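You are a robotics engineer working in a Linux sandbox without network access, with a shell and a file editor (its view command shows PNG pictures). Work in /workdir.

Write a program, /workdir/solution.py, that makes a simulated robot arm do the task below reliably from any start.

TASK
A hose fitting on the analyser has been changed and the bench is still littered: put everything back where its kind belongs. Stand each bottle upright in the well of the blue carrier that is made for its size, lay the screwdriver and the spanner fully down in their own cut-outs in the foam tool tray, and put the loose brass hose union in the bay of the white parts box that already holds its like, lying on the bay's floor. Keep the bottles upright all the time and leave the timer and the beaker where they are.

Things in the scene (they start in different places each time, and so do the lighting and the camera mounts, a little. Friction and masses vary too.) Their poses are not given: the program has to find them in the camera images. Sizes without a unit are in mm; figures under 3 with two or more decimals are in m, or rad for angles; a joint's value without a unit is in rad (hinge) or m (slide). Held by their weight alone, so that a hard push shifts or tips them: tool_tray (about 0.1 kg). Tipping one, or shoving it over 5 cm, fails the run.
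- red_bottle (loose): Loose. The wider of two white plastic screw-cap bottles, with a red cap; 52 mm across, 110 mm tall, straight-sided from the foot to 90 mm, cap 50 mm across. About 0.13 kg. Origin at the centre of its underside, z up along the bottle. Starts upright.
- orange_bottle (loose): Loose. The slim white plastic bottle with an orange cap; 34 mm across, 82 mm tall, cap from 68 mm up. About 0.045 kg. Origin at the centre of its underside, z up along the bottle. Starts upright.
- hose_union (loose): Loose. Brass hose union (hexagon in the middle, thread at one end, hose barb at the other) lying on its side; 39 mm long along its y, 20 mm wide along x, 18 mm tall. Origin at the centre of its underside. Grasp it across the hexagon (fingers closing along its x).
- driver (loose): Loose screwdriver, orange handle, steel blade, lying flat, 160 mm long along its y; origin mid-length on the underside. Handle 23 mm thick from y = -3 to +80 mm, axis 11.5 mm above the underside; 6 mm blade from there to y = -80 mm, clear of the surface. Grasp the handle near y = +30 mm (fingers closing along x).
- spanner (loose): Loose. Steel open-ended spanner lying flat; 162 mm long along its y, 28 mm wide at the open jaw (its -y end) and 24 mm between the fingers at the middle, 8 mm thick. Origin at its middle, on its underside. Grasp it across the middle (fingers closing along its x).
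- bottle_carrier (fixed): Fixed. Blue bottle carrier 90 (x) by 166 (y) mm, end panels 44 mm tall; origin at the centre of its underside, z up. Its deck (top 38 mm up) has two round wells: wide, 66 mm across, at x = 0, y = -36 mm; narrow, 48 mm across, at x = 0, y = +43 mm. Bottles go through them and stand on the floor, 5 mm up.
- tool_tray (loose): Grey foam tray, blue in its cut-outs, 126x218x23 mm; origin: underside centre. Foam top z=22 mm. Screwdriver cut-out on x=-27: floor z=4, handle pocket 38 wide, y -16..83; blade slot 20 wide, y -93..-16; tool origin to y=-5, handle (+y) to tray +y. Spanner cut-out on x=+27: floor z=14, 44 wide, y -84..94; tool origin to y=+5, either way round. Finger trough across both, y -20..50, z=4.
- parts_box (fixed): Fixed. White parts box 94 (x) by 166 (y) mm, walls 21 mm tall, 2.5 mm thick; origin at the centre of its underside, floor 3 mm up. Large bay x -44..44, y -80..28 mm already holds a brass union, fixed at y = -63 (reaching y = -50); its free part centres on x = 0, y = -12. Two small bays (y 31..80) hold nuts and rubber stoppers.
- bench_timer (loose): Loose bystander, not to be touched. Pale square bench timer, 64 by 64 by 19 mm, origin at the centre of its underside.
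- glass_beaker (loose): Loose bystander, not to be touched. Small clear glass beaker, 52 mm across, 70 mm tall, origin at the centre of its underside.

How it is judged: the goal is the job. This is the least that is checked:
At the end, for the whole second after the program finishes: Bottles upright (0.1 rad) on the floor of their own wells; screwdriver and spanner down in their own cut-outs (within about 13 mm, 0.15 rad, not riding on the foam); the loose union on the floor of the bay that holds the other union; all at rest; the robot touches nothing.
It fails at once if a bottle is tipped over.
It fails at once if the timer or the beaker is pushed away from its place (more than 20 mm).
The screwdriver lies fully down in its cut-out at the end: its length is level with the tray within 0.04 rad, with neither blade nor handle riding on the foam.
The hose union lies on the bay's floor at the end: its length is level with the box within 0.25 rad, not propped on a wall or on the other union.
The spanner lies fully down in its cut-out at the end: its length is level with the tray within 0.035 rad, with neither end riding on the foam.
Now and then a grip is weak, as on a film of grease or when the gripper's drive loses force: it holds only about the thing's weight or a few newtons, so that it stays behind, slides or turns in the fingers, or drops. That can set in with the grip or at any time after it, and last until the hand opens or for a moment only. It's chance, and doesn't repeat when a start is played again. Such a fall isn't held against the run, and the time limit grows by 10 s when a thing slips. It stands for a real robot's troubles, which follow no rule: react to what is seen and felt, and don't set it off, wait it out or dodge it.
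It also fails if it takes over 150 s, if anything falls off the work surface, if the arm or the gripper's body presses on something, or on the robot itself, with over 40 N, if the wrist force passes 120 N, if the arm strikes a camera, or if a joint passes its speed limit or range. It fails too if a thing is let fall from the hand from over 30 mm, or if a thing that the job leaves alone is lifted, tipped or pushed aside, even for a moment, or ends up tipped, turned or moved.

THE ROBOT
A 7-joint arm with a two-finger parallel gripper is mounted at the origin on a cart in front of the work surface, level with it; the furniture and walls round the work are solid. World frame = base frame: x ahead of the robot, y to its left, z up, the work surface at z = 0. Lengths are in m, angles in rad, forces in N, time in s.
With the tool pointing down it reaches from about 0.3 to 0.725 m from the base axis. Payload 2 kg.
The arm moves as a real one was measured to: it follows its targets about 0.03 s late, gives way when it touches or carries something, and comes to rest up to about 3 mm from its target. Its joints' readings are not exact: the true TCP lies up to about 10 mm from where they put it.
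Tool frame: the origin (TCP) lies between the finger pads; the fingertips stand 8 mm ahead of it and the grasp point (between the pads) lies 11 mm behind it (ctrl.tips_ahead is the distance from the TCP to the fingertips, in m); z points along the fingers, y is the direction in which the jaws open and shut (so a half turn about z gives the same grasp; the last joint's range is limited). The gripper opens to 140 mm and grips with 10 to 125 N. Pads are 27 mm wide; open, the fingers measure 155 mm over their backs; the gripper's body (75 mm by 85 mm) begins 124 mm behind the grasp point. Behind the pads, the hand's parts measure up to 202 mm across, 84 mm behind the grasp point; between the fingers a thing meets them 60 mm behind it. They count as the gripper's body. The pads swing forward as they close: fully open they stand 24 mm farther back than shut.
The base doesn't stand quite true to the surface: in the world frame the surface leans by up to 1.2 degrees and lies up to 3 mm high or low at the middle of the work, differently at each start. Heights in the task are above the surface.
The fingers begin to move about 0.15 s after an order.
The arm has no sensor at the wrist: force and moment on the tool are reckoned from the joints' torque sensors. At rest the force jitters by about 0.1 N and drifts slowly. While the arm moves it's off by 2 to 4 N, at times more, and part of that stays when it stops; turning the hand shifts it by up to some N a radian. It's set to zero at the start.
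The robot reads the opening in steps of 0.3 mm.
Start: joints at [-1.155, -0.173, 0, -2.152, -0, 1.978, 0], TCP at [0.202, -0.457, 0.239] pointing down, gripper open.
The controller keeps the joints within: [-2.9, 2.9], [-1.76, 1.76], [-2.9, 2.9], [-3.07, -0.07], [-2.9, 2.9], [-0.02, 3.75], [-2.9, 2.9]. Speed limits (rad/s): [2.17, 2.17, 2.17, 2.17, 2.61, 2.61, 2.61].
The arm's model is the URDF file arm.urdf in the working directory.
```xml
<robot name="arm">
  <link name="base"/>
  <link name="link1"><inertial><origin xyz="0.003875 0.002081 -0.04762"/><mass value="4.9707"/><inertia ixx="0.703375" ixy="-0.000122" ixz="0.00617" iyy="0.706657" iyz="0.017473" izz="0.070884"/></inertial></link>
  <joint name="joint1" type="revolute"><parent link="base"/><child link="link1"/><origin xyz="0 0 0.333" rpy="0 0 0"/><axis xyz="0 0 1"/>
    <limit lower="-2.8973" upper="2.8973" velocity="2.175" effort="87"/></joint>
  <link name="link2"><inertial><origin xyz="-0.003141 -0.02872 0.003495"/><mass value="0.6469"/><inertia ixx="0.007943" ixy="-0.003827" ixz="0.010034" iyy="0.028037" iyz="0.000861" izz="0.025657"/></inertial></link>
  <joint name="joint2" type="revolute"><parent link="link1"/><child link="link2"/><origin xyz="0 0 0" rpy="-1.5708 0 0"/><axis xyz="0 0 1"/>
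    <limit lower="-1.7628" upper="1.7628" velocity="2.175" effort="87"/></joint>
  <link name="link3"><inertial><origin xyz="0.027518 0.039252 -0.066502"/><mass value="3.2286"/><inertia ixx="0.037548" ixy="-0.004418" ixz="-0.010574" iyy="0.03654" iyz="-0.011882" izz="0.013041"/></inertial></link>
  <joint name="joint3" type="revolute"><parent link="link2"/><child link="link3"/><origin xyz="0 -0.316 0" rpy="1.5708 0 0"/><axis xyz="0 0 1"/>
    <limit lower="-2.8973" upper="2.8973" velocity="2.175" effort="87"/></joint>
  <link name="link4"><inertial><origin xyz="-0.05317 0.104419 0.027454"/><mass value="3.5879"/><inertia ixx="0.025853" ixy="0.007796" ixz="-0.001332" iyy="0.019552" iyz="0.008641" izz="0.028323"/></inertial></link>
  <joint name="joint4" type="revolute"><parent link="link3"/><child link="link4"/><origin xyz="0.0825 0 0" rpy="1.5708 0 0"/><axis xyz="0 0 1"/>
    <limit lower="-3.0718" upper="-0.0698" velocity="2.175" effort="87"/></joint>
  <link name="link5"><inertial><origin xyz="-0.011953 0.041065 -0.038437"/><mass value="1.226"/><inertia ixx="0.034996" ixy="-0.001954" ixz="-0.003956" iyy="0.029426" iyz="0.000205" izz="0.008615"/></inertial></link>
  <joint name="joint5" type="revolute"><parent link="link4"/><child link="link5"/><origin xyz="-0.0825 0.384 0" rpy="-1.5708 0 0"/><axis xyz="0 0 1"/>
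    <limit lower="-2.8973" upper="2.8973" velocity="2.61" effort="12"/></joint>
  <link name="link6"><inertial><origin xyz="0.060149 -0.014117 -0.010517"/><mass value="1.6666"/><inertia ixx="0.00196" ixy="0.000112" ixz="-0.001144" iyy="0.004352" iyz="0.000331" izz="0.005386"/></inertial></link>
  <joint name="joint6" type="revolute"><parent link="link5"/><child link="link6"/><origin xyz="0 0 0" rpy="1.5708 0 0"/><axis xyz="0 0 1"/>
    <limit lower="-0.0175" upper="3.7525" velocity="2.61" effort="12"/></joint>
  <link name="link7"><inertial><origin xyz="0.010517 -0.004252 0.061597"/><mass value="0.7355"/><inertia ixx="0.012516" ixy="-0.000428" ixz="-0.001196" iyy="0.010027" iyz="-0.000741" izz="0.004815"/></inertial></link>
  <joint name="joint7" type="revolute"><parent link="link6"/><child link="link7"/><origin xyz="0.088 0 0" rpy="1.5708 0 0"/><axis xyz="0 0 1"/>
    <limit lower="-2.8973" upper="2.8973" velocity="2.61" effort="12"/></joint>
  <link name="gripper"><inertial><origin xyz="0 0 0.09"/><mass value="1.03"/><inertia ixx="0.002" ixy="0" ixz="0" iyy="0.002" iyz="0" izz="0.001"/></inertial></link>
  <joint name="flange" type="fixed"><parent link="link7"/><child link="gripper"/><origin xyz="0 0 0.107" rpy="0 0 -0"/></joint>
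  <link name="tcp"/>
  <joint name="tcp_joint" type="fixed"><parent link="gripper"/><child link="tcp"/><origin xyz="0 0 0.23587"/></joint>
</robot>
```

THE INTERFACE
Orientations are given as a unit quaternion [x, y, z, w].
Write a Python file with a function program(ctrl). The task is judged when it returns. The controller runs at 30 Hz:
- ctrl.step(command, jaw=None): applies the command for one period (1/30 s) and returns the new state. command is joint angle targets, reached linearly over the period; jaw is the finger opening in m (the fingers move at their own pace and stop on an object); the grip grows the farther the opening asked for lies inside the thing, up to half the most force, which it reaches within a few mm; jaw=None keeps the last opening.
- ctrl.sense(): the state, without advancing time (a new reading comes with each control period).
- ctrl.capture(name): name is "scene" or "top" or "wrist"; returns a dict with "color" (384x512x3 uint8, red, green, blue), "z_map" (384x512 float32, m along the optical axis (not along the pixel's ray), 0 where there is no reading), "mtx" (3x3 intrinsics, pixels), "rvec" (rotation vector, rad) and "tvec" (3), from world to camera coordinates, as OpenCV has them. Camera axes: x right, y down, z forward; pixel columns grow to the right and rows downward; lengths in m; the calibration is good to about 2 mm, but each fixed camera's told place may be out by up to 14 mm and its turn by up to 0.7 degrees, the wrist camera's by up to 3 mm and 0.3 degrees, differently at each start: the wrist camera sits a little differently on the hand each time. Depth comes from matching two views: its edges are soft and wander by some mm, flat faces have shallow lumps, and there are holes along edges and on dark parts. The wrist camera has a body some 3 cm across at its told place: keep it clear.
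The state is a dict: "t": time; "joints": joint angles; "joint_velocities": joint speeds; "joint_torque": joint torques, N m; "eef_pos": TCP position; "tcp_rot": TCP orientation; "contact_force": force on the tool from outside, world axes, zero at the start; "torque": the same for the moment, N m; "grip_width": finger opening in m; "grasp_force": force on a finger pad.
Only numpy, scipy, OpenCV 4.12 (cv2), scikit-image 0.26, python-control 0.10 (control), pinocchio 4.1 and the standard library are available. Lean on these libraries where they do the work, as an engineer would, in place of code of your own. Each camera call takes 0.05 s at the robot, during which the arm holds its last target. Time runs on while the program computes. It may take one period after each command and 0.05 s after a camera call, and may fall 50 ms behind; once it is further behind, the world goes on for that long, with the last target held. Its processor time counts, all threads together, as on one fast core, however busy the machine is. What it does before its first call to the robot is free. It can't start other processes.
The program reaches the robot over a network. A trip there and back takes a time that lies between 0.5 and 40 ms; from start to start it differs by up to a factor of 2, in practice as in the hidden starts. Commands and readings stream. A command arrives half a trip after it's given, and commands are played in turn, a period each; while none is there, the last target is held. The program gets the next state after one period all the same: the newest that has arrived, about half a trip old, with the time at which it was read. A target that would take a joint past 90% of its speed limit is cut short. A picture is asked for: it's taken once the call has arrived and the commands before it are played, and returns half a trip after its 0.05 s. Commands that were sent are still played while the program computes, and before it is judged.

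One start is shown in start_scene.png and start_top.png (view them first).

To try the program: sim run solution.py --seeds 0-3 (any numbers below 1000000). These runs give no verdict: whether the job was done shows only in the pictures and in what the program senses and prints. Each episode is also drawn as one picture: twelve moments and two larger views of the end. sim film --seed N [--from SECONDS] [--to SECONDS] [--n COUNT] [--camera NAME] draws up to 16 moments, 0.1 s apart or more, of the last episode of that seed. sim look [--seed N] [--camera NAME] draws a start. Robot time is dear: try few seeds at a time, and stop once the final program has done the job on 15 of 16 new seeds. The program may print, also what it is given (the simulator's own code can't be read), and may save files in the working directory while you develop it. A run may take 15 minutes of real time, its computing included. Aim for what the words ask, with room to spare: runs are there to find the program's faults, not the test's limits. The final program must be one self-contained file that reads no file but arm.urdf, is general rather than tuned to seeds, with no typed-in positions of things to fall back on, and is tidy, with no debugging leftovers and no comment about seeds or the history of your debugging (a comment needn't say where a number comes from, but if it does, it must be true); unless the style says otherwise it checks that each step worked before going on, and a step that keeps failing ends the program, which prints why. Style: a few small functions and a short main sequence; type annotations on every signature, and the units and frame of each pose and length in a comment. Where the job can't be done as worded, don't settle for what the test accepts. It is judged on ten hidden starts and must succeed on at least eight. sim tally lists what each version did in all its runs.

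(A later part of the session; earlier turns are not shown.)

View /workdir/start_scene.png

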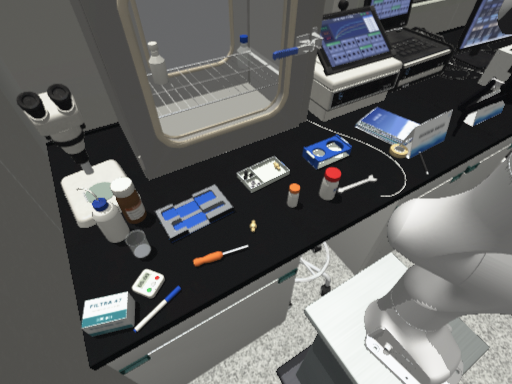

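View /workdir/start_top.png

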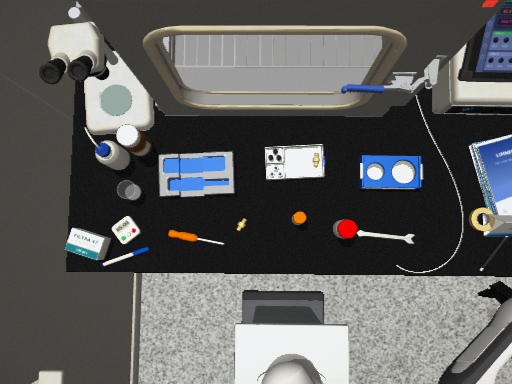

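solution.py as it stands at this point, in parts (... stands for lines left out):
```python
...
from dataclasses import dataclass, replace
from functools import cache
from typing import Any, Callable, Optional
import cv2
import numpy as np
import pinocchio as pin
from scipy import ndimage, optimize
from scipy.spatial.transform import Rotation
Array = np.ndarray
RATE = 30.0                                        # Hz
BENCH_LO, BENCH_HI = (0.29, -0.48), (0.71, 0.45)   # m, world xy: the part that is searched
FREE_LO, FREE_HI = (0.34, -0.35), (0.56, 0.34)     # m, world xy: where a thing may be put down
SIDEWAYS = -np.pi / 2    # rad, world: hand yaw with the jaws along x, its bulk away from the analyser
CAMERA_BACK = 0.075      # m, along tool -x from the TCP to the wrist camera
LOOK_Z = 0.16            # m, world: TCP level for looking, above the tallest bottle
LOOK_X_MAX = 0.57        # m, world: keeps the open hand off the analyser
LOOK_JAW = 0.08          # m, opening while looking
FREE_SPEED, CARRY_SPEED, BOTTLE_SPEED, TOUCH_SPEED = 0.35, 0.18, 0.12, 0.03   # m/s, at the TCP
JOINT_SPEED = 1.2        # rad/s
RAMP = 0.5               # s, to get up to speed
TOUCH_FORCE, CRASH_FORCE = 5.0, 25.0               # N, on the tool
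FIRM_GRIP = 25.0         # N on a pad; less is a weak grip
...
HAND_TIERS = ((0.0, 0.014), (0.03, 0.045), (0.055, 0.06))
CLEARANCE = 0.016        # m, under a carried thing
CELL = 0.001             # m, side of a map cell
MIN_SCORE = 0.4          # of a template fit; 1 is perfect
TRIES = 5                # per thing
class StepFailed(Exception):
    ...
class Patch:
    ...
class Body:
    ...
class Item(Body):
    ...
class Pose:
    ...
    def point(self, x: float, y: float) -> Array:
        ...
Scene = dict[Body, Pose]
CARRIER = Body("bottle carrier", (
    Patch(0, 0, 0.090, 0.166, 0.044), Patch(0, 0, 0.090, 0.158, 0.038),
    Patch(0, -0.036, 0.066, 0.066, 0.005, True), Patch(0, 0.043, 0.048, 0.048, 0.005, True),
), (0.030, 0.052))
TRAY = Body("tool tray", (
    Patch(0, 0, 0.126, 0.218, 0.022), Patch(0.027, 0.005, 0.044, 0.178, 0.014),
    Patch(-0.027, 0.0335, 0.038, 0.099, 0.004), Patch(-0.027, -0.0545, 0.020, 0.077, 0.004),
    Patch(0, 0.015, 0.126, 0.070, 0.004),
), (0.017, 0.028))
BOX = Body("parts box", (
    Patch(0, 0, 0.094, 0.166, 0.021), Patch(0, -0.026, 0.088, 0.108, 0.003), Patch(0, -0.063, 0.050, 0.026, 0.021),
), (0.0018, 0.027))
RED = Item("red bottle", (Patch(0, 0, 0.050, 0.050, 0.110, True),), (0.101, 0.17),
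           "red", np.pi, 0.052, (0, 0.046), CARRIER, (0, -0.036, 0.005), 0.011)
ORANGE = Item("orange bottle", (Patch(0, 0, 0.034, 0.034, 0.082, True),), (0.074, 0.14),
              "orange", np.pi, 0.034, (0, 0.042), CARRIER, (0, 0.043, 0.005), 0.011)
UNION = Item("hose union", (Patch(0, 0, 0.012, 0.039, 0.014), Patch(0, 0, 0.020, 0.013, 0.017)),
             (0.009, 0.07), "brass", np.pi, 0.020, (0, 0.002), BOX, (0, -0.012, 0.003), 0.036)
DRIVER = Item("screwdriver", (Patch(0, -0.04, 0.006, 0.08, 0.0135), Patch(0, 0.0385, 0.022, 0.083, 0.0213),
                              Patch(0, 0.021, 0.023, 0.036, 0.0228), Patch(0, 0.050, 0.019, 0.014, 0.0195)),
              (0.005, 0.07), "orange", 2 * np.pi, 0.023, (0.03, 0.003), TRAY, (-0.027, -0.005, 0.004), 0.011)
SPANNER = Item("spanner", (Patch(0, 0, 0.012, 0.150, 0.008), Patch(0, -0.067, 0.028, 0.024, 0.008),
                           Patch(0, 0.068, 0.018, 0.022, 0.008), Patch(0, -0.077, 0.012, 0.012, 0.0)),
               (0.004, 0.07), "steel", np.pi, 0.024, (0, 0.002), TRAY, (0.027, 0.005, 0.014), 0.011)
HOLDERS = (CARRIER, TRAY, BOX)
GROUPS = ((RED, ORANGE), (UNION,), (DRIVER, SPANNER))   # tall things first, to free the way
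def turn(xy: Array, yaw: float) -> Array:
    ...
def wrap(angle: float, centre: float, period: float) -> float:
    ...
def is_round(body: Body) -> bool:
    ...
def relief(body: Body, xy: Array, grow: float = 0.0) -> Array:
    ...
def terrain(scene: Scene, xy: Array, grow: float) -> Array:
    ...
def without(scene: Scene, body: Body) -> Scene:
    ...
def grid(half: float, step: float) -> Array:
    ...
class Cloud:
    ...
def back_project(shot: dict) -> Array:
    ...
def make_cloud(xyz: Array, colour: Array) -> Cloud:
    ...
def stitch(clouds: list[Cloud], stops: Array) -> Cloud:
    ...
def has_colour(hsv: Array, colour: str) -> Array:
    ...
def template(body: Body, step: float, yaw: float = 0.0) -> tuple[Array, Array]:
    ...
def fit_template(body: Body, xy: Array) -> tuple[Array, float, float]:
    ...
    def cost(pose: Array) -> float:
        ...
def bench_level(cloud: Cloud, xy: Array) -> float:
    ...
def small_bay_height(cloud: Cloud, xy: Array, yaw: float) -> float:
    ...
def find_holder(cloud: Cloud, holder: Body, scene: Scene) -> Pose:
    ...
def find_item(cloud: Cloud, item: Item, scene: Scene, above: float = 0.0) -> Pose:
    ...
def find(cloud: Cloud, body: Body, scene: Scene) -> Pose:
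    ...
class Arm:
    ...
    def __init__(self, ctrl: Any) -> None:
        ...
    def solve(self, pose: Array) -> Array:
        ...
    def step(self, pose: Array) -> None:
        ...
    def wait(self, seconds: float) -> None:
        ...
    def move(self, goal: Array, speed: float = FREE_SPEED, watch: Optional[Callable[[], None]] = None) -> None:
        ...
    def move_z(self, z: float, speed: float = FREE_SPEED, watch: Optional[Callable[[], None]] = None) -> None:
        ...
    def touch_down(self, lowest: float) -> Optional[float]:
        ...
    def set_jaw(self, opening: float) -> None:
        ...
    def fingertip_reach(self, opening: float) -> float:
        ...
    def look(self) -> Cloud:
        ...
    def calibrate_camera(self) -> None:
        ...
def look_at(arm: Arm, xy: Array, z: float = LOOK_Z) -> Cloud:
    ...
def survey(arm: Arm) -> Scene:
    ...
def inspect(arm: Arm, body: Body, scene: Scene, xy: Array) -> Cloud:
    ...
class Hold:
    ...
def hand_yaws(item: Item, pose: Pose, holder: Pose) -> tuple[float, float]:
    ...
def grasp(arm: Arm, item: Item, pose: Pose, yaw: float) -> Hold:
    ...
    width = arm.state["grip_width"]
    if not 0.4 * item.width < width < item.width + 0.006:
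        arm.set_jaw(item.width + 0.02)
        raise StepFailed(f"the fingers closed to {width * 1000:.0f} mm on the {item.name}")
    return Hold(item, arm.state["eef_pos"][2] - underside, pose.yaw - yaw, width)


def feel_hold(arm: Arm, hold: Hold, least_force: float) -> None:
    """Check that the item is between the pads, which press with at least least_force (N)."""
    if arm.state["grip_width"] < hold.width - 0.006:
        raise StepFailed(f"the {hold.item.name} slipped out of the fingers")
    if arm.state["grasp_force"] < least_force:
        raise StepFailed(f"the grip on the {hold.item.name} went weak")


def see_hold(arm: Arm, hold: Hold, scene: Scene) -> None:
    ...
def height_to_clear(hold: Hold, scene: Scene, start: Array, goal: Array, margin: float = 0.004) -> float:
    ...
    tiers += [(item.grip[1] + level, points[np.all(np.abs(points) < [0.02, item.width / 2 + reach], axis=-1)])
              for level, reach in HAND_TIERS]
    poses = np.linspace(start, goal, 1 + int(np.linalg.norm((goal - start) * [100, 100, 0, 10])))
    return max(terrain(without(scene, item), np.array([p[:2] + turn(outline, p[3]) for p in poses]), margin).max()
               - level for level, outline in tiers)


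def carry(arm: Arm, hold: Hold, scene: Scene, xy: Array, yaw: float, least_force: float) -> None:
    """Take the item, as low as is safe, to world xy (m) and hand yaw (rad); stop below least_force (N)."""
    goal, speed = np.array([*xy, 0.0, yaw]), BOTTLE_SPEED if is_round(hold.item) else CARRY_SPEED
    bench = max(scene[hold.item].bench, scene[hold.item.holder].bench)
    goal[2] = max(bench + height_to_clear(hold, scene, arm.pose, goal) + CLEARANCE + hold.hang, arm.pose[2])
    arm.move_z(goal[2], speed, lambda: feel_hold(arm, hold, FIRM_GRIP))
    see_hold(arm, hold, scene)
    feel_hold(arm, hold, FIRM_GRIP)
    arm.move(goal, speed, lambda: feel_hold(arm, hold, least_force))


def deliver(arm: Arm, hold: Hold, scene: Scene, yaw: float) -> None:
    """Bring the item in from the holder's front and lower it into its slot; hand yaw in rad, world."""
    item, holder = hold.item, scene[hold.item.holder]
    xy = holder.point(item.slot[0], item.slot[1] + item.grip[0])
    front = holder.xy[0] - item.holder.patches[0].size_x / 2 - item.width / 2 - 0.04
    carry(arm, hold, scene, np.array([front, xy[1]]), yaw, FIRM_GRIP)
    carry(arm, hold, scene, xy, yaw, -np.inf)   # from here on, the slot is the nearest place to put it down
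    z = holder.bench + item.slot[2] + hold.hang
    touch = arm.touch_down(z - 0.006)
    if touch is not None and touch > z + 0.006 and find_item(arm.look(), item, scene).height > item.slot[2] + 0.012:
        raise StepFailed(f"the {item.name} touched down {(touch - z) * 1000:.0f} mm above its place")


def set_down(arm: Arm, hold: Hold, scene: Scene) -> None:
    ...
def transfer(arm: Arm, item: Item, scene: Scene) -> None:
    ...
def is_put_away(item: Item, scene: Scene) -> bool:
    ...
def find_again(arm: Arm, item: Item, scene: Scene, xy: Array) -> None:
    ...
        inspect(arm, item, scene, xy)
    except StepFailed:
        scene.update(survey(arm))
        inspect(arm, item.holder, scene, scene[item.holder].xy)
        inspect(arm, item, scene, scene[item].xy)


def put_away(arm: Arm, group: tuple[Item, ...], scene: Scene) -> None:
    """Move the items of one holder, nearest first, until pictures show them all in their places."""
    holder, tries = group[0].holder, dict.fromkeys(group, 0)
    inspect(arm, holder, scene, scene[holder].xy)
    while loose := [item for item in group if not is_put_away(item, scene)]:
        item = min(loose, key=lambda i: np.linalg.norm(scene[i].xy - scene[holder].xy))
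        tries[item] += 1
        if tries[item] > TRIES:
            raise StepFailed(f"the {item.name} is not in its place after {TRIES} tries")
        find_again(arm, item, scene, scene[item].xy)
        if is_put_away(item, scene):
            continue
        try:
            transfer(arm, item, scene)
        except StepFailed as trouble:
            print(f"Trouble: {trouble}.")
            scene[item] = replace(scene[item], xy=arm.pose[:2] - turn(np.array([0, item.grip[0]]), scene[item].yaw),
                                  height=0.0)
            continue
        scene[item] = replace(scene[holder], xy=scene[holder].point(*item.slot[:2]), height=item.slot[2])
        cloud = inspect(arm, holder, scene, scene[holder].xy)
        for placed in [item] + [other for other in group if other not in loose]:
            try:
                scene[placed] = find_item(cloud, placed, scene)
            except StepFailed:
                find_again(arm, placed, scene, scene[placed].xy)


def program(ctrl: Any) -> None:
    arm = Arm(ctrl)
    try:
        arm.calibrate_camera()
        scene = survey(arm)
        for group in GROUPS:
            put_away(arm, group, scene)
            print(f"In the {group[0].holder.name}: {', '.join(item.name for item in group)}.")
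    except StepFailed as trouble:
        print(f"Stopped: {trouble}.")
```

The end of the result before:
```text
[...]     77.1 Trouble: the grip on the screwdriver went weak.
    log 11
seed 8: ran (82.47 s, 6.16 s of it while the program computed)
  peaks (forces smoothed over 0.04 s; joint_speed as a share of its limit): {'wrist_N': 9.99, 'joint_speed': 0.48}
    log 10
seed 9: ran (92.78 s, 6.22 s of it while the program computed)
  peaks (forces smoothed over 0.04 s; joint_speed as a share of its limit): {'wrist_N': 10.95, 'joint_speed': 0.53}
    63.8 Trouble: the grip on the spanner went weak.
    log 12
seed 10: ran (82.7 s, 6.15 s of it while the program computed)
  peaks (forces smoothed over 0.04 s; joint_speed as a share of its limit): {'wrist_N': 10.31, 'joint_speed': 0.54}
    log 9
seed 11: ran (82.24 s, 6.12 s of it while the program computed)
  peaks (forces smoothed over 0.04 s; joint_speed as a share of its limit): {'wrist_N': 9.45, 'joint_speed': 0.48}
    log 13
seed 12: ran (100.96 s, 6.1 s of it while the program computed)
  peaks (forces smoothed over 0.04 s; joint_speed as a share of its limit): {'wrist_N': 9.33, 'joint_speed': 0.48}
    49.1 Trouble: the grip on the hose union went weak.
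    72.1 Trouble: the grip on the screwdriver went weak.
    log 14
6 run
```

```bash
cd /workdir; cat > dev/sum.py <<'E'
import sys,re,numpy as np,collections
sc=collections.defaultdict(list)
for r in sys.argv[1:]:
  T=open(f'data/r{r}.txt').read().splitlines();fin={}
  for l in T:
    m=re.match(r'\s*\S+ #(\d+) ([a-z ]+) \[.* sc (\S+)',l)
    if m: sc[m[2]].append(float(m[3]))
    if m and ' off ' in l: fin[m[2]]=re.sub(r'\s+',' ',re.search(r' h (.*?) sc',l)[1].replace('tilt','')+re.search(r'off(.*?\])',l)[1])
  print(r,' | '.join(f'{k[:3]} {v}' for k,v in sorted(fin.items())))
print({k:min(v) for k,v in sc.items()})
E
python3 dev/sum.py 9 10 11 12 13 14; grep -h -B3 -A3 Trouble data/r1[124].txt | cut -c1-130
cat > dev/ends.py <<'E'
import sys,glob,cv2,numpy as np,os
o=[]
for s in sys.argv[1:]:
    f=max(glob.glob(f'pics/film_*_{s}.png'),key=os.path.getmtime);i=cv2.imread(f);a=i[675:]
    a=np.hstack([a[0:290,200:480],cv2.resize(a[90:290,660:1120],(667,290))]);cv2.putText(a,s,(5,280),0,.8,(0,255,0),2);o.append(a)
if len(o)%2:o.append(o[0]*0)
cv2.imwrite('m.png',np.vstack([np.hstack(o[i:i+2]) for i in range(0,len(o),2)]))
E
python3 dev/ends.py 7 8 9 10 11 12
```

View /workdir/m.png

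```text
9 hos 3.3 -0.004 [0.9 1.6] | ora 4.6 -0.001 [-0. 0.3] | red 4.7 -0.018 [2. 0.8] | scr 3.9 0.008 [ 0.6 -0.3] | spa 14.4 0.001 [ 0.5 -1.2]
10 hos 2.9 -0.009 [ 2. -1.7] | ora 4.6 0.003 [1.1 1.1] | red 4.6 -0.020 [1.5 0.9] | scr 3.8 0.009 [ 0.6 -0.1] | spa 14.5 0.004 [1.7 0.5]
11 hos 3.8 0.002 [ 2. -0.3] | ora 4.9 -0.023 [-2.4 1. ] | red 5.1 0.003 [-2.6 0.9] | scr 4.1 0.008 [1.4 3.4] | spa 14.6 0.002 [ 1.5 -1.3]
12 hos 3.7 -0.012 [1.8 2.3] | ora 5.4 0.015 [0.1 2.7] | red 5.7 -0.008 [-1.5 1.3] | scr 4.0 0.010 [2. 1.5] | spa 14.7 0.001 [ 2.8 -2.8]
13 hos 3.5 -0.013 [2.8 1.6] | ora 4.9 0.027 [0.8 2. ] | red 5.1 -0.025 [-1.5 1.7] | scr 4.0 0.001 [1.7 0.4] | spa 14.5 -0.000 [ 2.2 -0.9]
14 hos 3.3 -0.014 [1.8 1.1] | ora 5.2 0.008 [-1.2 1.3] | red 5.3 -0.027 [-1.1 1.3] | scr 4.1 0.007 [1.5 2.5] | spa 14.6 0.001 [ 1.4 -2.9]
{'bottle carrier': 0.75, 'tool tray': 0.57, 'parts box': 0.54, 'red bottle': 0.72, 'orange bottle': 0.81, 'screwdriver': 0.81, 'spanner': 0.76, 'hose union': 0.75}
  75.5 #25 touch 1.5
  76.0 #25 grasp w 18.7 hang 11.6 F 64
  76.7 #25 touch 1.1
  77.1 #25 Trouble: the grip on the screwdriver went weak.
  79.0 #26 screwdriver [ 0.3933 -0.2996] yaw 0.02 h -0.0 tilt 0.015 sc 0.86
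  82.1 #26 touch 1.3
  82.6 #26 grasp w 18.7 hang 11.5 F 64
--
  62.0 #21 touch 0.7
  62.5 #21 grasp w 19.6 hang 10.1 F 64
  63.4 #21 touch -2.2
  63.8 #21 Trouble: the grip on the spanner went weak.
  65.6 #22 spanner [0.397  0.3067] yaw -0.18 h 0.8 tilt -0.003 sc 0.84
  68.1 #22 touch 0.7
  68.7 #22 grasp w 19.6 hang 10.1 F 64
--
  47.5 #16 touch 0.6
  48.0 #16 grasp w 14.8 hang 9.9 F 62
  48.7 #16 touch 0.3
  49.1 #16 Trouble: the grip on the hose union went weak.
  51.2 #17 hose union [ 0.4485 -0.1089] yaw 2.60 h 0.5 tilt -0.023 sc 0.86
  54.3 #17 touch 0.6
  54.8 #17 grasp w 14.8 hang 9.9 F 62
--
  70.1 #22 touch -0.3
  70.7 #22 grasp w 18.7 hang 9.7 F 64
  71.7 #22 touch -2.7
  72.1 #22 Trouble: the grip on the screwdriver went weak.
  74.0 #23 screwdriver [ 0.3971 -0.271 ] yaw 0.18 h -0.2 tilt 0.006 sc 0.85
  77.0 #23 touch -0.1
  77.5 #23 grasp w 18.7 hang 9.9 F 64
```

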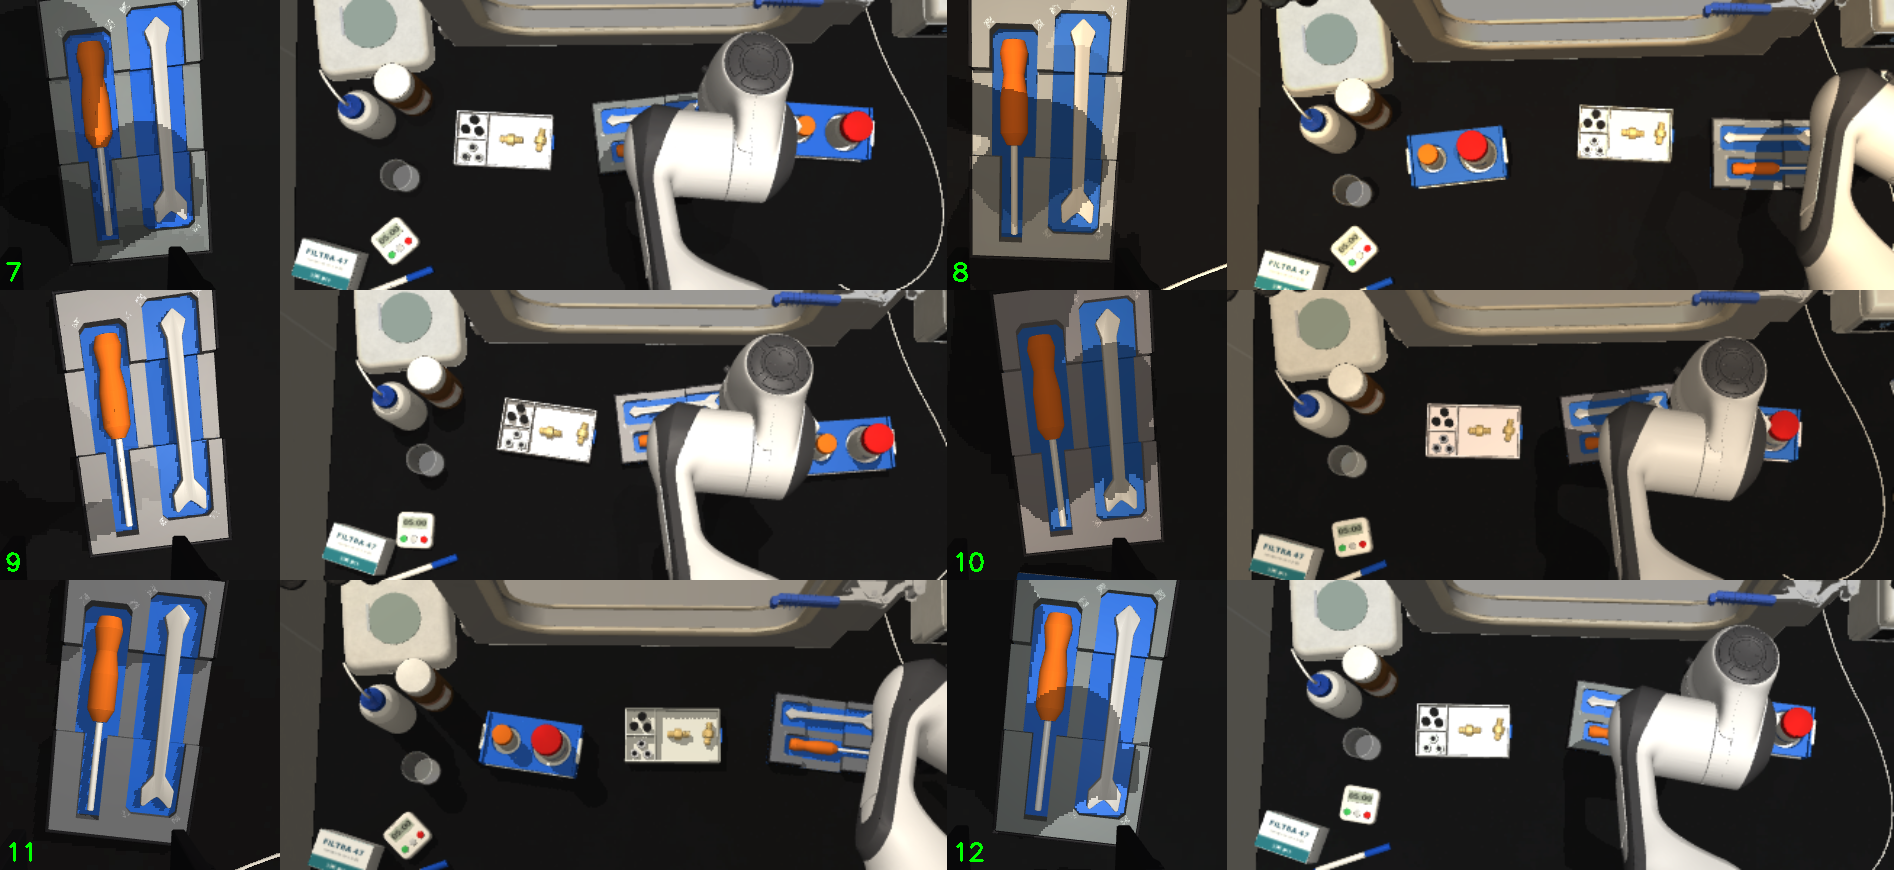

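```bash
cd /workdir; python3 - <<'E'
exec(open('dev/ed.py').read())
cut("def put_away(","def program",'''def check_holder(arm: Arm, items: list[Item], scene: Scene) -> None:
    """Measure a holder anew, and the items that should now lie in it."""
    holder = items[0].holder
    cloud = inspect(arm, holder, scene, scene[holder].xy)
    for item in items:
        try:
            scene[item] = find_item(cloud, item, scene)
        except StepFailed:
            find_again(arm, item, scene, scene[holder].point(*item.slot[:2]))


def put_away(arm: Arm, group: tuple[Item, ...], scene: Scene) -> None:
    """Move the items of one holder, nearest first, until pictures show them all in their places."""
    holder, tries, just_seen = group[0].holder, dict.fromkeys(group, 0), None
    inspect(arm, holder, scene, scene[holder].xy)
    while loose := [item for item in group if not is_put_away(item, scene)]:
        item = min(loose, key=lambda i: np.linalg.norm(scene[i].xy - scene[holder].xy))
        if item is not just_seen:
            find_again(arm, item, scene, scene[item].xy)
            just_seen = item
            continue
        if tries[item] == TRIES:
            raise StepFailed(f"the {item.name} is not in its place after {TRIES} tries")
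        tries[item] += 1
        try:
            transfer(arm, item, scene)
        except StepFailed as trouble:
            print(f"Trouble: {trouble}.")
            find_again(arm, item, scene, arm.pose[:2] - turn(np.array([0, item.grip[0]]), scene[item].yaw))
        else:
            check_holder(arm, [item] + [other for other in group if other not in loose], scene)
            just_seen = None


''')
save()
E
cat > dev/inj.py <<'E'

# ---- development fault injection: open the jaws for a moment during the carry
_rng=np.random.default_rng();_carry=carry;_done=set();_I={'x':None,'n':0}
def carry(arm,hold,scene,xy,yaw,least):
    it=hold.item;leg2=least<0
    if it not in _done and it.name in WHO and (leg2!=is_round(it)):
        _done.add(it);f=_rng.uniform(.1,.75);_I.update(x=arm.pose[:2].copy(),d=f*np.linalg.norm(xy-arm.pose[:2]),w=hold.width+.008);print('inject %s at %.2f'%(it.name,f))
    _carry(arm,hold,scene,xy,yaw,least)
_cs=_C.step
def _step(s,q,j=None):
    if _I['x'] is not None and np.linalg.norm(_L['steps'][-1][2]['eef_pos'][:2]-_I['x'])>_I['d']-.015: _I.update(x=None,n=7)
    if _I['n']>0: _I['n']-=1;j=_I['w']
    return _cs(s,q,j)
_C.step=_step
E
cat > dev/runinj.sh <<'E'
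cd /workdir; (cat solution.py dev/wrap.py dev/inj.py; echo "WHO='$2'") > dev/injected.py; sim run dev/injected.py --seeds $1
E
bash dev/runinj.sh 13-16 "hose union screwdriver spanner" | grep -v "printed"
```

```text
seed 13: ran (94.22 s, 6.19 s of it while the program computed)
  peaks (forces smoothed over 0.04 s; joint_speed as a share of its limit): {'wrist_N': 9.68, 'joint_speed': 0.49}
    40.4 In the bottle carrier: red bottle, orange bottle.
    52.1 inject hose union at 0.55
    54.5 Trouble: the hose union slipped out of the fingers.
    56.1 In the parts box: hose union.
    66.2 inject screwdriver at 0.14
    67.5 Trouble: the grip on the screwdriver went weak.
    88.3 inject spanner at 0.72
    90.9 Trouble: the spanner slipped out of the fingers.
    92.6 In the tool tray: screwdriver, spanner.
    log 17
seed 14: ran (105.52 s, 7.64 s of it while the program computed)
  peaks (forces smoothed over 0.04 s; joint_speed as a share of its limit): {'wrist_N': 9.75, 'joint_speed': 0.49}
    34.8 In the bottle carrier: red bottle, orange bottle.
    42.9 Trouble: the grip on the hose union went weak.
    50.9 inject hose union at 0.49
    53.2 Trouble: the hose union slipped out of the fingers.
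    55.5 In the parts box: hose union.
    63.8 inject spanner at 0.22
    66.1 Trouble: the spanner slipped out of the fingers.
    88.8 inject screwdriver at 0.23
    90.9 Trouble: the screwdriver slipped out of the fingers.
    103.6 In the tool tray: screwdriver, spanner.
    log 18
seed 15: ran (80.79 s, 5.21 s of it while the program computed)
  peaks (forces smoothed over 0.04 s; joint_speed as a share of its limit): {'wrist_N': 9.25, 'joint_speed': 0.46}
    39.5 In the bottle carrier: red bottle, orange bottle.
    48.7 inject hose union at 0.33
    50.9 Trouble: the hose union slipped out of the fingers.
    52.6 In the parts box: hose union.
    60.6 inject spanner at 0.61
    63.1 Trouble: the spanner slipped out of the fingers.
    75.1 inject screwdriver at 0.49
    77.4 Trouble: the screwdriver slipped out of the fingers.
    79.1 In the tool tray: screwdriver, spanner.
    log 15
seed 16: ran (90.37 s, 6.43 s of it while the program computed)
  peaks (forces smoothed over 0.04 s; joint_speed as a share of its limit): {'wrist_N': 9.73, 'joint_speed': 0.55}
    37.3 In the bottle carrier: red bottle, orange bottle.
    46.5 inject hose union at 0.47
    48.8 Trouble: the hose union slipped out of the fingers.
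    50.5 In the parts box: hose union.
    60.4 inject screwdriver at 0.72
    63.8 Trouble: the screwdriver was not seen (score 0.37).
    73.7 inject spanner at 0.57
    76.2 Trouble: the spanner slipped out of the fingers.
    88.4 In the tool tray: screwdriver, spanner.
    log 16
seed 13 drawn, picture: /workdir/pics/film_21_13.png
seed 14 drawn, picture: /workdir/pics/film_21_14.png
seed 15 drawn, picture: /workdir/pics/film_21_15.png
seed 16 drawn, picture: /workdir/pics/film_21_16.png
4 run
```

```bash
cd /workdir; for i in 15 16 17 18; do echo == $i; sed -n '/inject/,$p' data/r$i.txt | grep -v "tool tray \[\|parts box \[\|touch" | cut -c1-120; done; python3 dev/ends.py 13 14 15 16
```

View /workdir/m.png

```text
== 15
  48.7 #17 inject hose union at 0.33
  49.3 #18 hose union [ 0.5044 -0.0272] yaw 0.07 h 36.9 tilt -0.008 sc 0.79 HELD d [-0.5  1.6] hang 9.5
  50.9 #18 Trouble: the hose union slipped out of the fingers.
  52.6 #19 hose union [ 0.6149 -0.0422] yaw 0.03 h 3.3 tilt 0.045 sc 0.77 off [  9.9 -13.8] dyaw -0.043
  52.6 #19 In the parts box: hose union.
  55.7 #21 spanner [ 0.398  -0.3109] yaw -0.08 h 0.6 tilt 0.002 sc 0.84
  58.8 #21 grasp w 19.9 hang 9.7 F 65
  59.3 #22 spanner [ 0.3972 -0.3068] yaw -0.08 h 17.4 tilt 0.000 sc 0.74 HELD d [-0.5  3.6] hang 8.9
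  60.6 #22 inject spanner at 0.61
  61.1 #23 spanner [ 0.4649 -0.2395] yaw -0.04 h 37.3 tilt -0.001 sc 0.79 HELD d [-0.4  3.6] hang 9.0
  63.1 #23 Trouble: the spanner slipped out of the fingers.
  64.8 #24 spanner [ 0.6005 -0.2409] yaw -0.01 h 14.5 tilt 0.003 sc 0.80 off [-8.4  2.7] dyaw 0.036
  67.3 #25 screwdriver [0.395  0.2814] yaw -0.14 h 0.1 tilt 0.008 sc 0.85
  70.9 #25 grasp w 18.7 hang 10.2 F 64
  71.4 #26 screwdriver [0.394  0.2818] yaw -0.14 h 15.4 tilt 0.004 sc 0.81 HELD d [-0.3  0.8] hang 10.5
  75.1 #26 inject screwdriver at 0.49
  75.7 #27 screwdriver [ 0.4641 -0.2496] yaw -0.05 h 44.1 tilt 0.025 sc 0.82 HELD d [-0.3  1. ] hang 9.6
  77.4 #27 Trouble: the screwdriver slipped out of the fingers.
  79.1 #28 screwdriver [ 0.5592 -0.256 ] yaw -0.06 h 4.3 tilt 0.015 sc 0.82 off [ 5.  -4.3] dyaw -0.014
  79.1 #28 In the tool tray: screwdriver, spanner.
== 16
  46.5 #17 inject hose union at 0.47
  47.1 #18 hose union [0.4866 0.2526] yaw 0.05 h 35.9 tilt -0.004 sc 0.77 HELD d [ 0.1 -0.1] hang 9.0
  48.8 #18 Trouble: the hose union slipped out of the fingers.
  50.5 #19 hose union [0.5688 0.2566] yaw 2.91 h 3.4 tilt 0.009 sc 0.78 off [-16.3   4.4] dyaw -0.300
  50.5 #19 In the parts box: hose union.
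  54.1 #21 screwdriver [ 0.3752 -0.2761] yaw 0.05 h -0.2 tilt 0.011 sc 0.85
  57.7 #21 grasp w 18.7 hang 9.5 F 64
  58.2 #22 screwdriver [ 0.3743 -0.2715] yaw 0.05 h 15.6 tilt 0.009 sc 0.80 HELD d [-0.   4.2] hang 8.7
  60.4 #22 inject screwdriver at 0.72
  60.9 #23 screwdriver [ 0.4947 -0.0331] yaw 0.11 h 38.6 tilt -0.001 sc 0.81 HELD d [-0.3  3. ] hang 9.0
  63.8 #24 Trouble: the screwdriver was not seen (score 0.37).
  65.6 #25 screwdriver [ 0.5762 -0.0406] yaw 0.13 h 4.1 tilt 0.016 sc 0.79 off [-5.7 -4.1] dyaw 0.014
  67.5 #26 spanner [0.4036 0.2858] yaw 0.18 h 0.8 tilt -0.005 sc 0.84
  70.7 #26 grasp w 19.6 hang 7.9 F 65
  71.2 #27 spanner [0.4027 0.2864] yaw 0.19 h 17.2 tilt -0.004 sc 0.83 HELD d [-0.3  1.1] hang 8.9
  73.7 #27 inject spanner at 0.57
  74.3 #28 spanner [ 0.4913 -0.0198] yaw 0.12 h 40.9 tilt 0.009 sc 0.82 HELD d [-0.1 -0.2] hang 8.8
  76.2 #28 Trouble: the spanner slipped out of the fingers.
  77.9 #29 spanner [ 0.6066 -0.0209] yaw 0.16 h 22.5 tilt 0.004 sc 0.78 off [-27.3   2. ] dyaw 0.046
  78.5 #30 spanner [ 0.6065 -0.0206] yaw 0.16 h 22.4 tilt 0.004 sc 0.76 off [-27.3   2.3] dyaw 0.050
  81.4 #30 grasp w 19.3 hang 10.8 F 63
  82.0 #31 spanner [ 0.6056 -0.0206] yaw 0.17 h 41.2 tilt 0.001 sc 0.73 HELD d [-0.3 -0.2] hang 11.0
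  83.6 #32 spanner [ 0.4919 -0.0191] yaw 0.11 h 42.6 tilt -0.001 sc 0.83 HELD d [-0.1  0.3] hang 11.0
  88.4 #33 spanner [ 0.6355 -0.0195] yaw 0.11 h 14.7 tilt 0.001 sc 0.80 off [0.5 0.7] dyaw 0.000
  88.4 #33 screwdriver [ 0.5778 -0.04  ] yaw 0.12 h 4.0 tilt 0.013 sc 0.81 off [-5.2 -3.1] dyaw 0.009
  88.4 #33 In the tool tray: screwdriver, spanner.
== 17
  52.1 #17 inject hose union at 0.55
  52.7 #18 hose union [0.4945 0.2744] yaw 0.16 h 36.2 tilt -0.021 sc 0.77 HELD d [-0.   3.1] hang 10.0
  54.5 #18 Trouble: the hose union slipped out of the fingers.
  56.1 #19 hose union [0.5968 0.2776] yaw 0.66 h 3.4 tilt 0.020 sc 0.75 off [3.4 5.1] dyaw 0.516
  56.1 #19 In the parts box: hose union.
  59.8 #21 screwdriver [0.3743 0.3008] yaw -0.22 h 0.3 tilt -0.004 sc 0.85
  63.3 #21 grasp w 18.7 hang 10.0 F 63
  63.8 #22 screwdriver [0.3742 0.2994] yaw -0.22 h 15.2 tilt 0.006 sc 0.81 HELD d [ 0.4 -0.9] hang 11.0
  66.2 #22 inject screwdriver at 0.14
  67.5 #22 Trouble: the grip on the screwdriver went weak.
  69.3 #23 screwdriver [0.4954 0.0226] yaw -0.05 h 0.1 tilt 0.018 sc 0.85
  70.1 #24 screwdriver [0.4952 0.0227] yaw -0.05 h 0.2 tilt 0.012 sc 0.85
  73.8 #24 grasp w 18.7 hang 10.6 F 63
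  74.2 #25 screwdriver [0.4949 0.0245] yaw -0.06 h 15.4 tilt 0.010 sc 0.84 HELD d [0.6 1.8] hang 10.3
  75.3 #26 screwdriver [0.473 0.022] yaw -0.15 h 36.7 tilt 0.011 sc 0.82 HELD d [0.7 1.4] hang 10.4
  80.1 #27 screwdriver [0.5673 0.0222] yaw -0.16 h 4.4 tilt 0.006 sc 0.84 off [2.1 1.8] dyaw -0.013
  82.3 #28 spanner [ 0.3821 -0.2856] yaw 0.04 h 0.6 tilt 0.001 sc 0.84
  85.3 #28 grasp w 19.6 hang 10.5 F 64
  85.8 #29 spanner [ 0.3819 -0.2825] yaw 0.05 h 16.0 tilt 0.000 sc 0.83 HELD d [0.4 2.4] hang 9.8
  88.3 #29 inject spanner at 0.72
  88.9 #30 spanner [0.4768 0.0236] yaw -0.14 h 41.3 tilt -0.015 sc 0.82 HELD d [0.7 1.2] hang 9.8
  90.9 #30 Trouble: the spanner slipped out of the fingers.
  92.6 #31 spanner [0.6142 0.024 ] yaw -0.11 h 14.6 tilt 0.002 sc 0.80 off [-5.8  0.3] dyaw 0.039
  92.6 #31 In the tool tray: screwdriver, spanner.
== 18
  50.9 #18 inject hose union at 0.49
  51.4 #19 hose union [0.4921 0.2507] yaw 2.99 h 36.9 tilt -0.007 sc 0.78 HELD d [-0.1 -0.4] hang 10.2
  53.2 #19 Trouble: the hose union slipped out of the fingers.
  54.8 #20 hose union [0.5649 0.2629] yaw 2.53 h 3.4 tilt -0.008 sc 0.77 off [-24.8   7.7] dyaw -0.459
  55.5 #21 hose union [0.5649 0.2631] yaw 2.56 h 3.6 tilt 0.000 sc 0.77 off [-24.8   7.9] dyaw -0.422
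  55.5 #21 In the parts box: hose union.
  59.3 #23 spanner [ 0.4023 -0.265 ] yaw 0.26 h 0.6 tilt 0.000 sc 0.84
  62.4 #23 grasp w 19.9 hang 9.3 F 65
  62.9 #24 spanner [ 0.4007 -0.2614] yaw 0.27 h 17.6 tilt 0.002 sc 0.79 HELD d [-1.   3.1] hang 9.6
  63.8 #24 inject spanner at 0.22
  64.4 #25 spanner [ 0.4646 -0.2579] yaw 0.07 h 37.8 tilt -0.003 sc 0.83 HELD d [-0.2  1.6] hang 9.6
  66.1 #25 Trouble: the spanner slipped out of the fingers.
  67.7 #26 spanner [ 0.5296 -0.2582] yaw 0.07 h 22.9 tilt 0.000 sc 0.78
  68.6 #27 spanner [ 0.5301 -0.2589] yaw 0.06 h 22.9 tilt 0.000 sc 0.79
  71.8 #27 grasp w 20.2 hang 5.4 F 64
  72.3 #28 spanner [ 0.5292 -0.2609] yaw 0.06 h 38.0 tilt -0.000 sc 0.71 HELD d [-0.2 -2.3] hang 5.4
  73.5 #29 spanner [ 0.4648 -0.2582] yaw 0.07 h 39.0 tilt -0.001 sc 0.83 HELD d [-0.1  1.9] hang 5.5
  78.1 #30 spanner [ 0.6073 -0.26  ] yaw 0.06 h 14.5 tilt -0.001 sc 0.81 off [-0.1  0.5] dyaw -0.007
  80.8 #31 screwdriver [0.4065 0.2765] yaw 0.26 h 0.2 tilt -0.001 sc 0.85
  84.4 #31 grasp w 18.7 hang 8.7 F 64
  85.0 #32 screwdriver [0.4054 0.2773] yaw 0.26 h 19.9 tilt 0.008 sc 0.82 HELD d [-0.4  1.2] hang 10.2
  88.8 #32 inject screwdriver at 0.23
  89.3 #33 screwdriver [ 0.4672 -0.2722] yaw 0.07 h 36.7 tilt 0.023 sc 0.83 HELD d [-0.   1.3] hang 9.8
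  90.9 #33 Trouble: the screwdriver slipped out of the fingers.
  92.6 #34 screwdriver [ 0.4789 -0.2821] yaw 0.12 h -0.4 tilt 0.020 sc 0.81
  93.8 #35 screwdriver [ 0.478 -0.282] yaw 0.11 h -0.1 tilt 0.016 sc 0.82
  97.3 #35 grasp w 18.7 hang 9.9 F 65
  97.9 #36 screwdriver [ 0.4771 -0.2795] yaw 0.11 h 15.9 tilt 0.021 sc 0.80 HELD d [-0.4  2.2] hang 10.3
  98.9 #37 screwdriver [ 0.4669 -0.2701] yaw 0.07 h 37.8 tilt 0.019 sc 0.82 HELD d [-0.4  3.4] hang 10.2
 103.6 #38 screwdriver [ 0.5535 -0.2722] yaw 0.08 h 3.6 tilt 0.016 sc 0.83 off [-1.5  2. ] dyaw 0.011
 103.6 #38 spanner [ 0.6081 -0.2604] yaw 0.07 h 14.5 tilt 0.000 sc 0.81 off [-0.2  0.2] dyaw 0.004
 103.6 #38 In the tool tray: screwdriver, spanner.
```

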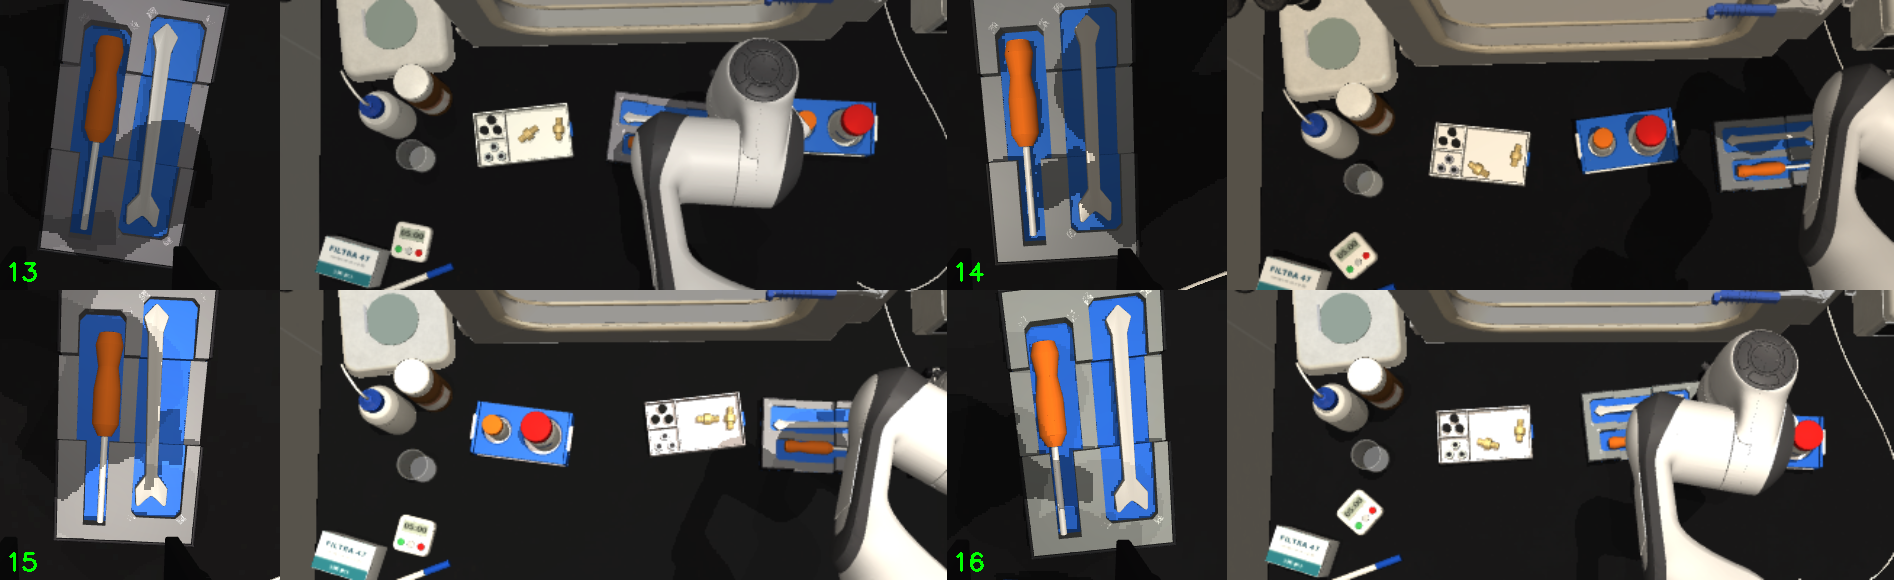

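```bash
cd /workdir; python3 - <<'E'
exec(open('dev/ed.py').read())
rep('''hold: Hold, least_force: float) -> None:
    """Check that the item is between the pads, which press with at least least_force (N)."""''','''hold: Hold, need_firm: bool = True) -> None:
    """Check that the item is between the pads and, if need be, that they press firmly."""''')
rep('''if arm.state["grasp_force"] < least_force:''','''if need_firm and arm.state["grasp_force"] < FIRM_GRIP:''')
rep('''yaw: float, least_force: float) -> None:
    """Take the item, as low as is safe, to world xy (m) and hand yaw (rad); stop below least_force (N)."""''','''yaw: float, brink: float) -> None:
    """Take the item, as low as is safe, to world xy (m) and hand yaw (rad).

    A weak grip stops the move, except beyond world x brink (m), where the slot is the nearest safe place.
    """''')
s=s.replace("feel_hold(arm, hold, FIRM_GRIP)","feel_hold(arm, hold)")
rep("feel_hold(arm, hold, least_force)","feel_hold(arm, hold, arm.pose[0] < brink)")
cut("    front = holder.xy[0]","    z = holder.bench",'''    brink = holder.xy[0] - item.holder.patches[0].size_x / 2 - item.width / 2 - 0.015
    carry(arm, hold, scene, np.array([brink - 0.025, xy[1]]), yaw, brink)
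    carry(arm, hold, scene, xy, yaw, brink)
''')
rep("def check_holder(arm: Arm, items","def check_holder(arm: Arm, holder: Body, items")
rep("    holder = items[0].holder\n","")
rep("        tries[item] += 1\n","        tries[item] += 1\n        placed = [other for other in group if other not in loose]\n")
cut("            find_again(arm, item, scene, arm.pose[:2] -","            just_seen = None\n",'''            last_held = arm.pose[:2] - turn(np.array([0, item.grip[0]]), scene[item].yaw)
            if holder is TRAY:   # it can have been shifted
                check_holder(arm, holder, placed, scene)
            find_again(arm, item, scene, last_held)
        else:
            check_holder(arm, holder, [item] + placed, scene)
''')
save()
E
sed -i 's/leg2=least<0/leg2=xy[0]>least/' dev/inj.py; bash dev/runinj.sh 17-18 "red bottle orange bottle" | grep -v "printed";  for i in 19 20; do sed -n '/inject/,/In the/p' data/r$i.txt | cut -c1-120; done; sed -n 1,400p solution.py | awk 'length>120' ; wc -l solution.py
```

```text
seed 17: ran (106.64 s, 6.22 s of it while the program computed)
  peaks (forces smoothed over 0.04 s; joint_speed as a share of its limit): {'wrist_N': 12.72, 'joint_speed': 0.54}
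    13.8 inject red bottle at 0.17
    14.8 Trouble: the grip on the red bottle went weak.
    30.4 inject orange bottle at 0.46
    31.9 Trouble: the grip on the orange bottle went weak.
    38.6 Trouble: the grip on the orange bottle went weak.
    51.1 In the bottle carrier: red bottle, orange bottle.
    60.0 Trouble: the grip on the hose union went weak.
    74.9 In the parts box: hose union.
    104.7 In the tool tray: screwdriver, spanner.
    log 20
seed 18: ran (102.9 s, 6.24 s of it while the program computed)
  peaks (forces smoothed over 0.04 s; joint_speed as a share of its limit): {'wrist_N': 10.64, 'joint_speed': 0.52}
    13.7 inject orange bottle at 0.38
    16.2 Trouble: the grip on the orange bottle went weak.
    32.3 inject red bottle at 0.43
    35.1 Trouble: the grip on the red bottle went weak.
    47.2 In the bottle carrier: red bottle, orange bottle.
    56.8 Trouble: the grip on the hose union went weak.
    71.7 In the parts box: hose union.
    101.0 In the tool tray: screwdriver, spanner.
    log 19
seed 17 drawn, picture: /workdir/pics/film_23_17.png
seed 18 drawn, picture: /workdir/pics/film_23_18.png
2 run
  13.7 #7 inject orange bottle at 0.38
  14.3 #8 orange bottle [0.4457 0.1432] yaw 0.00 h 19.3 tilt 0.007 sc 0.84 HELD d [0.4 1.3] hang 48.2
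  15.8 #8 touch 19.0
  16.2 #8 Trouble: the grip on the orange bottle went weak.
  17.7 #9 orange bottle [0.4603 0.2237] yaw 0.00 h -0.1 tilt -0.008 sc 0.89
  19.8 #9 grasp w 30.7 hang 48.5 F 61
  20.3 #10 orange bottle [0.4598 0.2231] yaw 0.00 h 18.6 tilt -0.002 sc 0.82 HELD d [0.7 0.1] hang 48.1
  22.6 #11 orange bottle [0.4775 0.3198] yaw 0.00 h 62.0 tilt 0.007 sc 0.81 HELD d [ 0.4 -0.3] hang 48.2
  26.1 #11 touch -0.2
  28.3 #12 bottle carrier [0.5788 0.2768] yaw -0.118 sc 0.83
  28.3 #12 orange bottle [0.5842 0.3206] yaw 0.00 h 4.8 tilt -0.011 sc 0.88 off [0.2 1.1] dyaw 0.118
  30.1 #13 red bottle [0.4454 0.0042] yaw 0.00 h 0.2 tilt -0.022 sc 0.89
  32.3 #13 grasp w 48.3 hang 50.3 F 62
  32.3 #13 inject red bottle at 0.43
  32.9 #14 red bottle [0.4443 0.0045] yaw 0.00 h 19.3 tilt -0.003 sc 0.82 HELD d [0.6 0.5] hang 50.1
  34.7 #14 touch 20.4
  35.1 #14 Trouble: the grip on the red bottle went weak.
  36.6 #15 red bottle [0.4533 0.1215] yaw 0.00 h 0.1 tilt -0.026 sc 0.90
  38.8 #15 grasp w 48.6 hang 50.3 F 62
  39.3 #16 red bottle [0.4524 0.1216] yaw 0.00 h 18.7 tilt -0.009 sc 0.81 HELD d [0.7 0.8] hang 50.2
  41.9 #17 red bottle [0.4685 0.2412] yaw 0.00 h 62.0 tilt -0.009 sc 0.81 HELD d [0.5 0.1] hang 50.2
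  45.4 #17 touch -0.5
  47.2 #18 bottle carrier [0.5787 0.2762] yaw -0.119 sc 0.78
  47.2 #18 red bottle [0.5722 0.2427] yaw 0.00 h 5.2 tilt -0.021 sc 0.90 off [-2.5  1.9] dyaw 0.119
  47.2 #18 orange bottle [0.5841 0.3207] yaw 0.00 h 4.9 tilt -0.003 sc 0.88 off [0.  1.8] dyaw 0.119
  47.2 #18 In the bottle carrier: red bottle, orange bottle.
  13.8 #7 inject red bottle at 0.17
  14.4 #7 touch 11.2
  14.8 #7 Trouble: the grip on the red bottle went weak.
  16.3 #8 red bottle [0.4492 0.1431] yaw 0.00 h 0.3 tilt -0.020 sc 0.90
  18.5 #8 grasp w 48.8 hang 50.9 F 62
  19.0 #9 red bottle [0.4476 0.1432] yaw 0.00 h 18.8 tilt -0.021 sc 0.83 HELD d [0.1 0.9] hang 50.4
  21.2 #10 red bottle [0.4825 0.2171] yaw 0.00 h 61.5 tilt -0.026 sc 0.83 HELD d [0.  0.8] hang 50.3
  24.7 #10 touch -1.2
  26.6 #11 bottle carrier [0.5934 0.252 ] yaw -0.030 sc 0.78
  26.6 #11 red bottle [0.5926 0.2175] yaw 0.00 h 5.3 tilt -0.026 sc 0.89 off [0.3 1.5] dyaw 0.030
  28.4 #12 orange bottle [ 0.4468 -0.0201] yaw 0.00 h 0.1 tilt -0.007 sc 0.89
  30.4 #12 grasp w 30.7 hang 48.5 F 61
  30.4 #12 inject orange bottle at 0.46
  31.4 #12 touch None
  31.9 #12 Trouble: the grip on the orange bottle went weak.
  33.5 #13 orange bottle [ 0.4458 -0.0177] yaw 0.00 h 0.1 tilt -0.018 sc 0.89
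  35.5 #13 grasp w 30.7 hang 48.5 F 61
  36.1 #14 orange bottle [ 0.4446 -0.0181] yaw 0.00 h 22.2 tilt 0.011 sc 0.82 HELD d [ 0.2 -0.3] hang 47.6
  38.2 #14 touch 22.3
  38.6 #14 Trouble: the grip on the orange bottle went weak.
  40.1 #15 orange bottle [0.4704 0.1382] yaw 0.00 h 0.1 tilt 0.000 sc 0.89
  42.1 #15 grasp w 30.7 hang 48.5 F 61
  42.7 #16 orange bottle [0.4694 0.1382] yaw 0.00 h 19.5 tilt 0.006 sc 0.84 HELD d [0.3 0.6] hang 47.7
  45.5 #17 orange bottle [0.4916 0.2955] yaw 0.00 h 61.0 tilt -0.010 sc 0.84 HELD d [0.  0.4] hang 47.7
  48.9 #17 touch -0.1
  51.1 #18 bottle carrier [0.5933 0.2515] yaw -0.029 sc 0.77
  51.1 #18 orange bottle [0.5958 0.2952] yaw 0.00 h 5.2 tilt 0.001 sc 0.87 off [1.2 0.8] dyaw 0.029
  51.1 #18 red bottle [0.5928 0.2168] yaw 0.00 h 5.3 tilt -0.022 sc 0.88 off [0.4 1.3] dyaw 0.029
  51.1 #18 In the bottle carrier: red bottle, orange bottle.
655 solution.py
```

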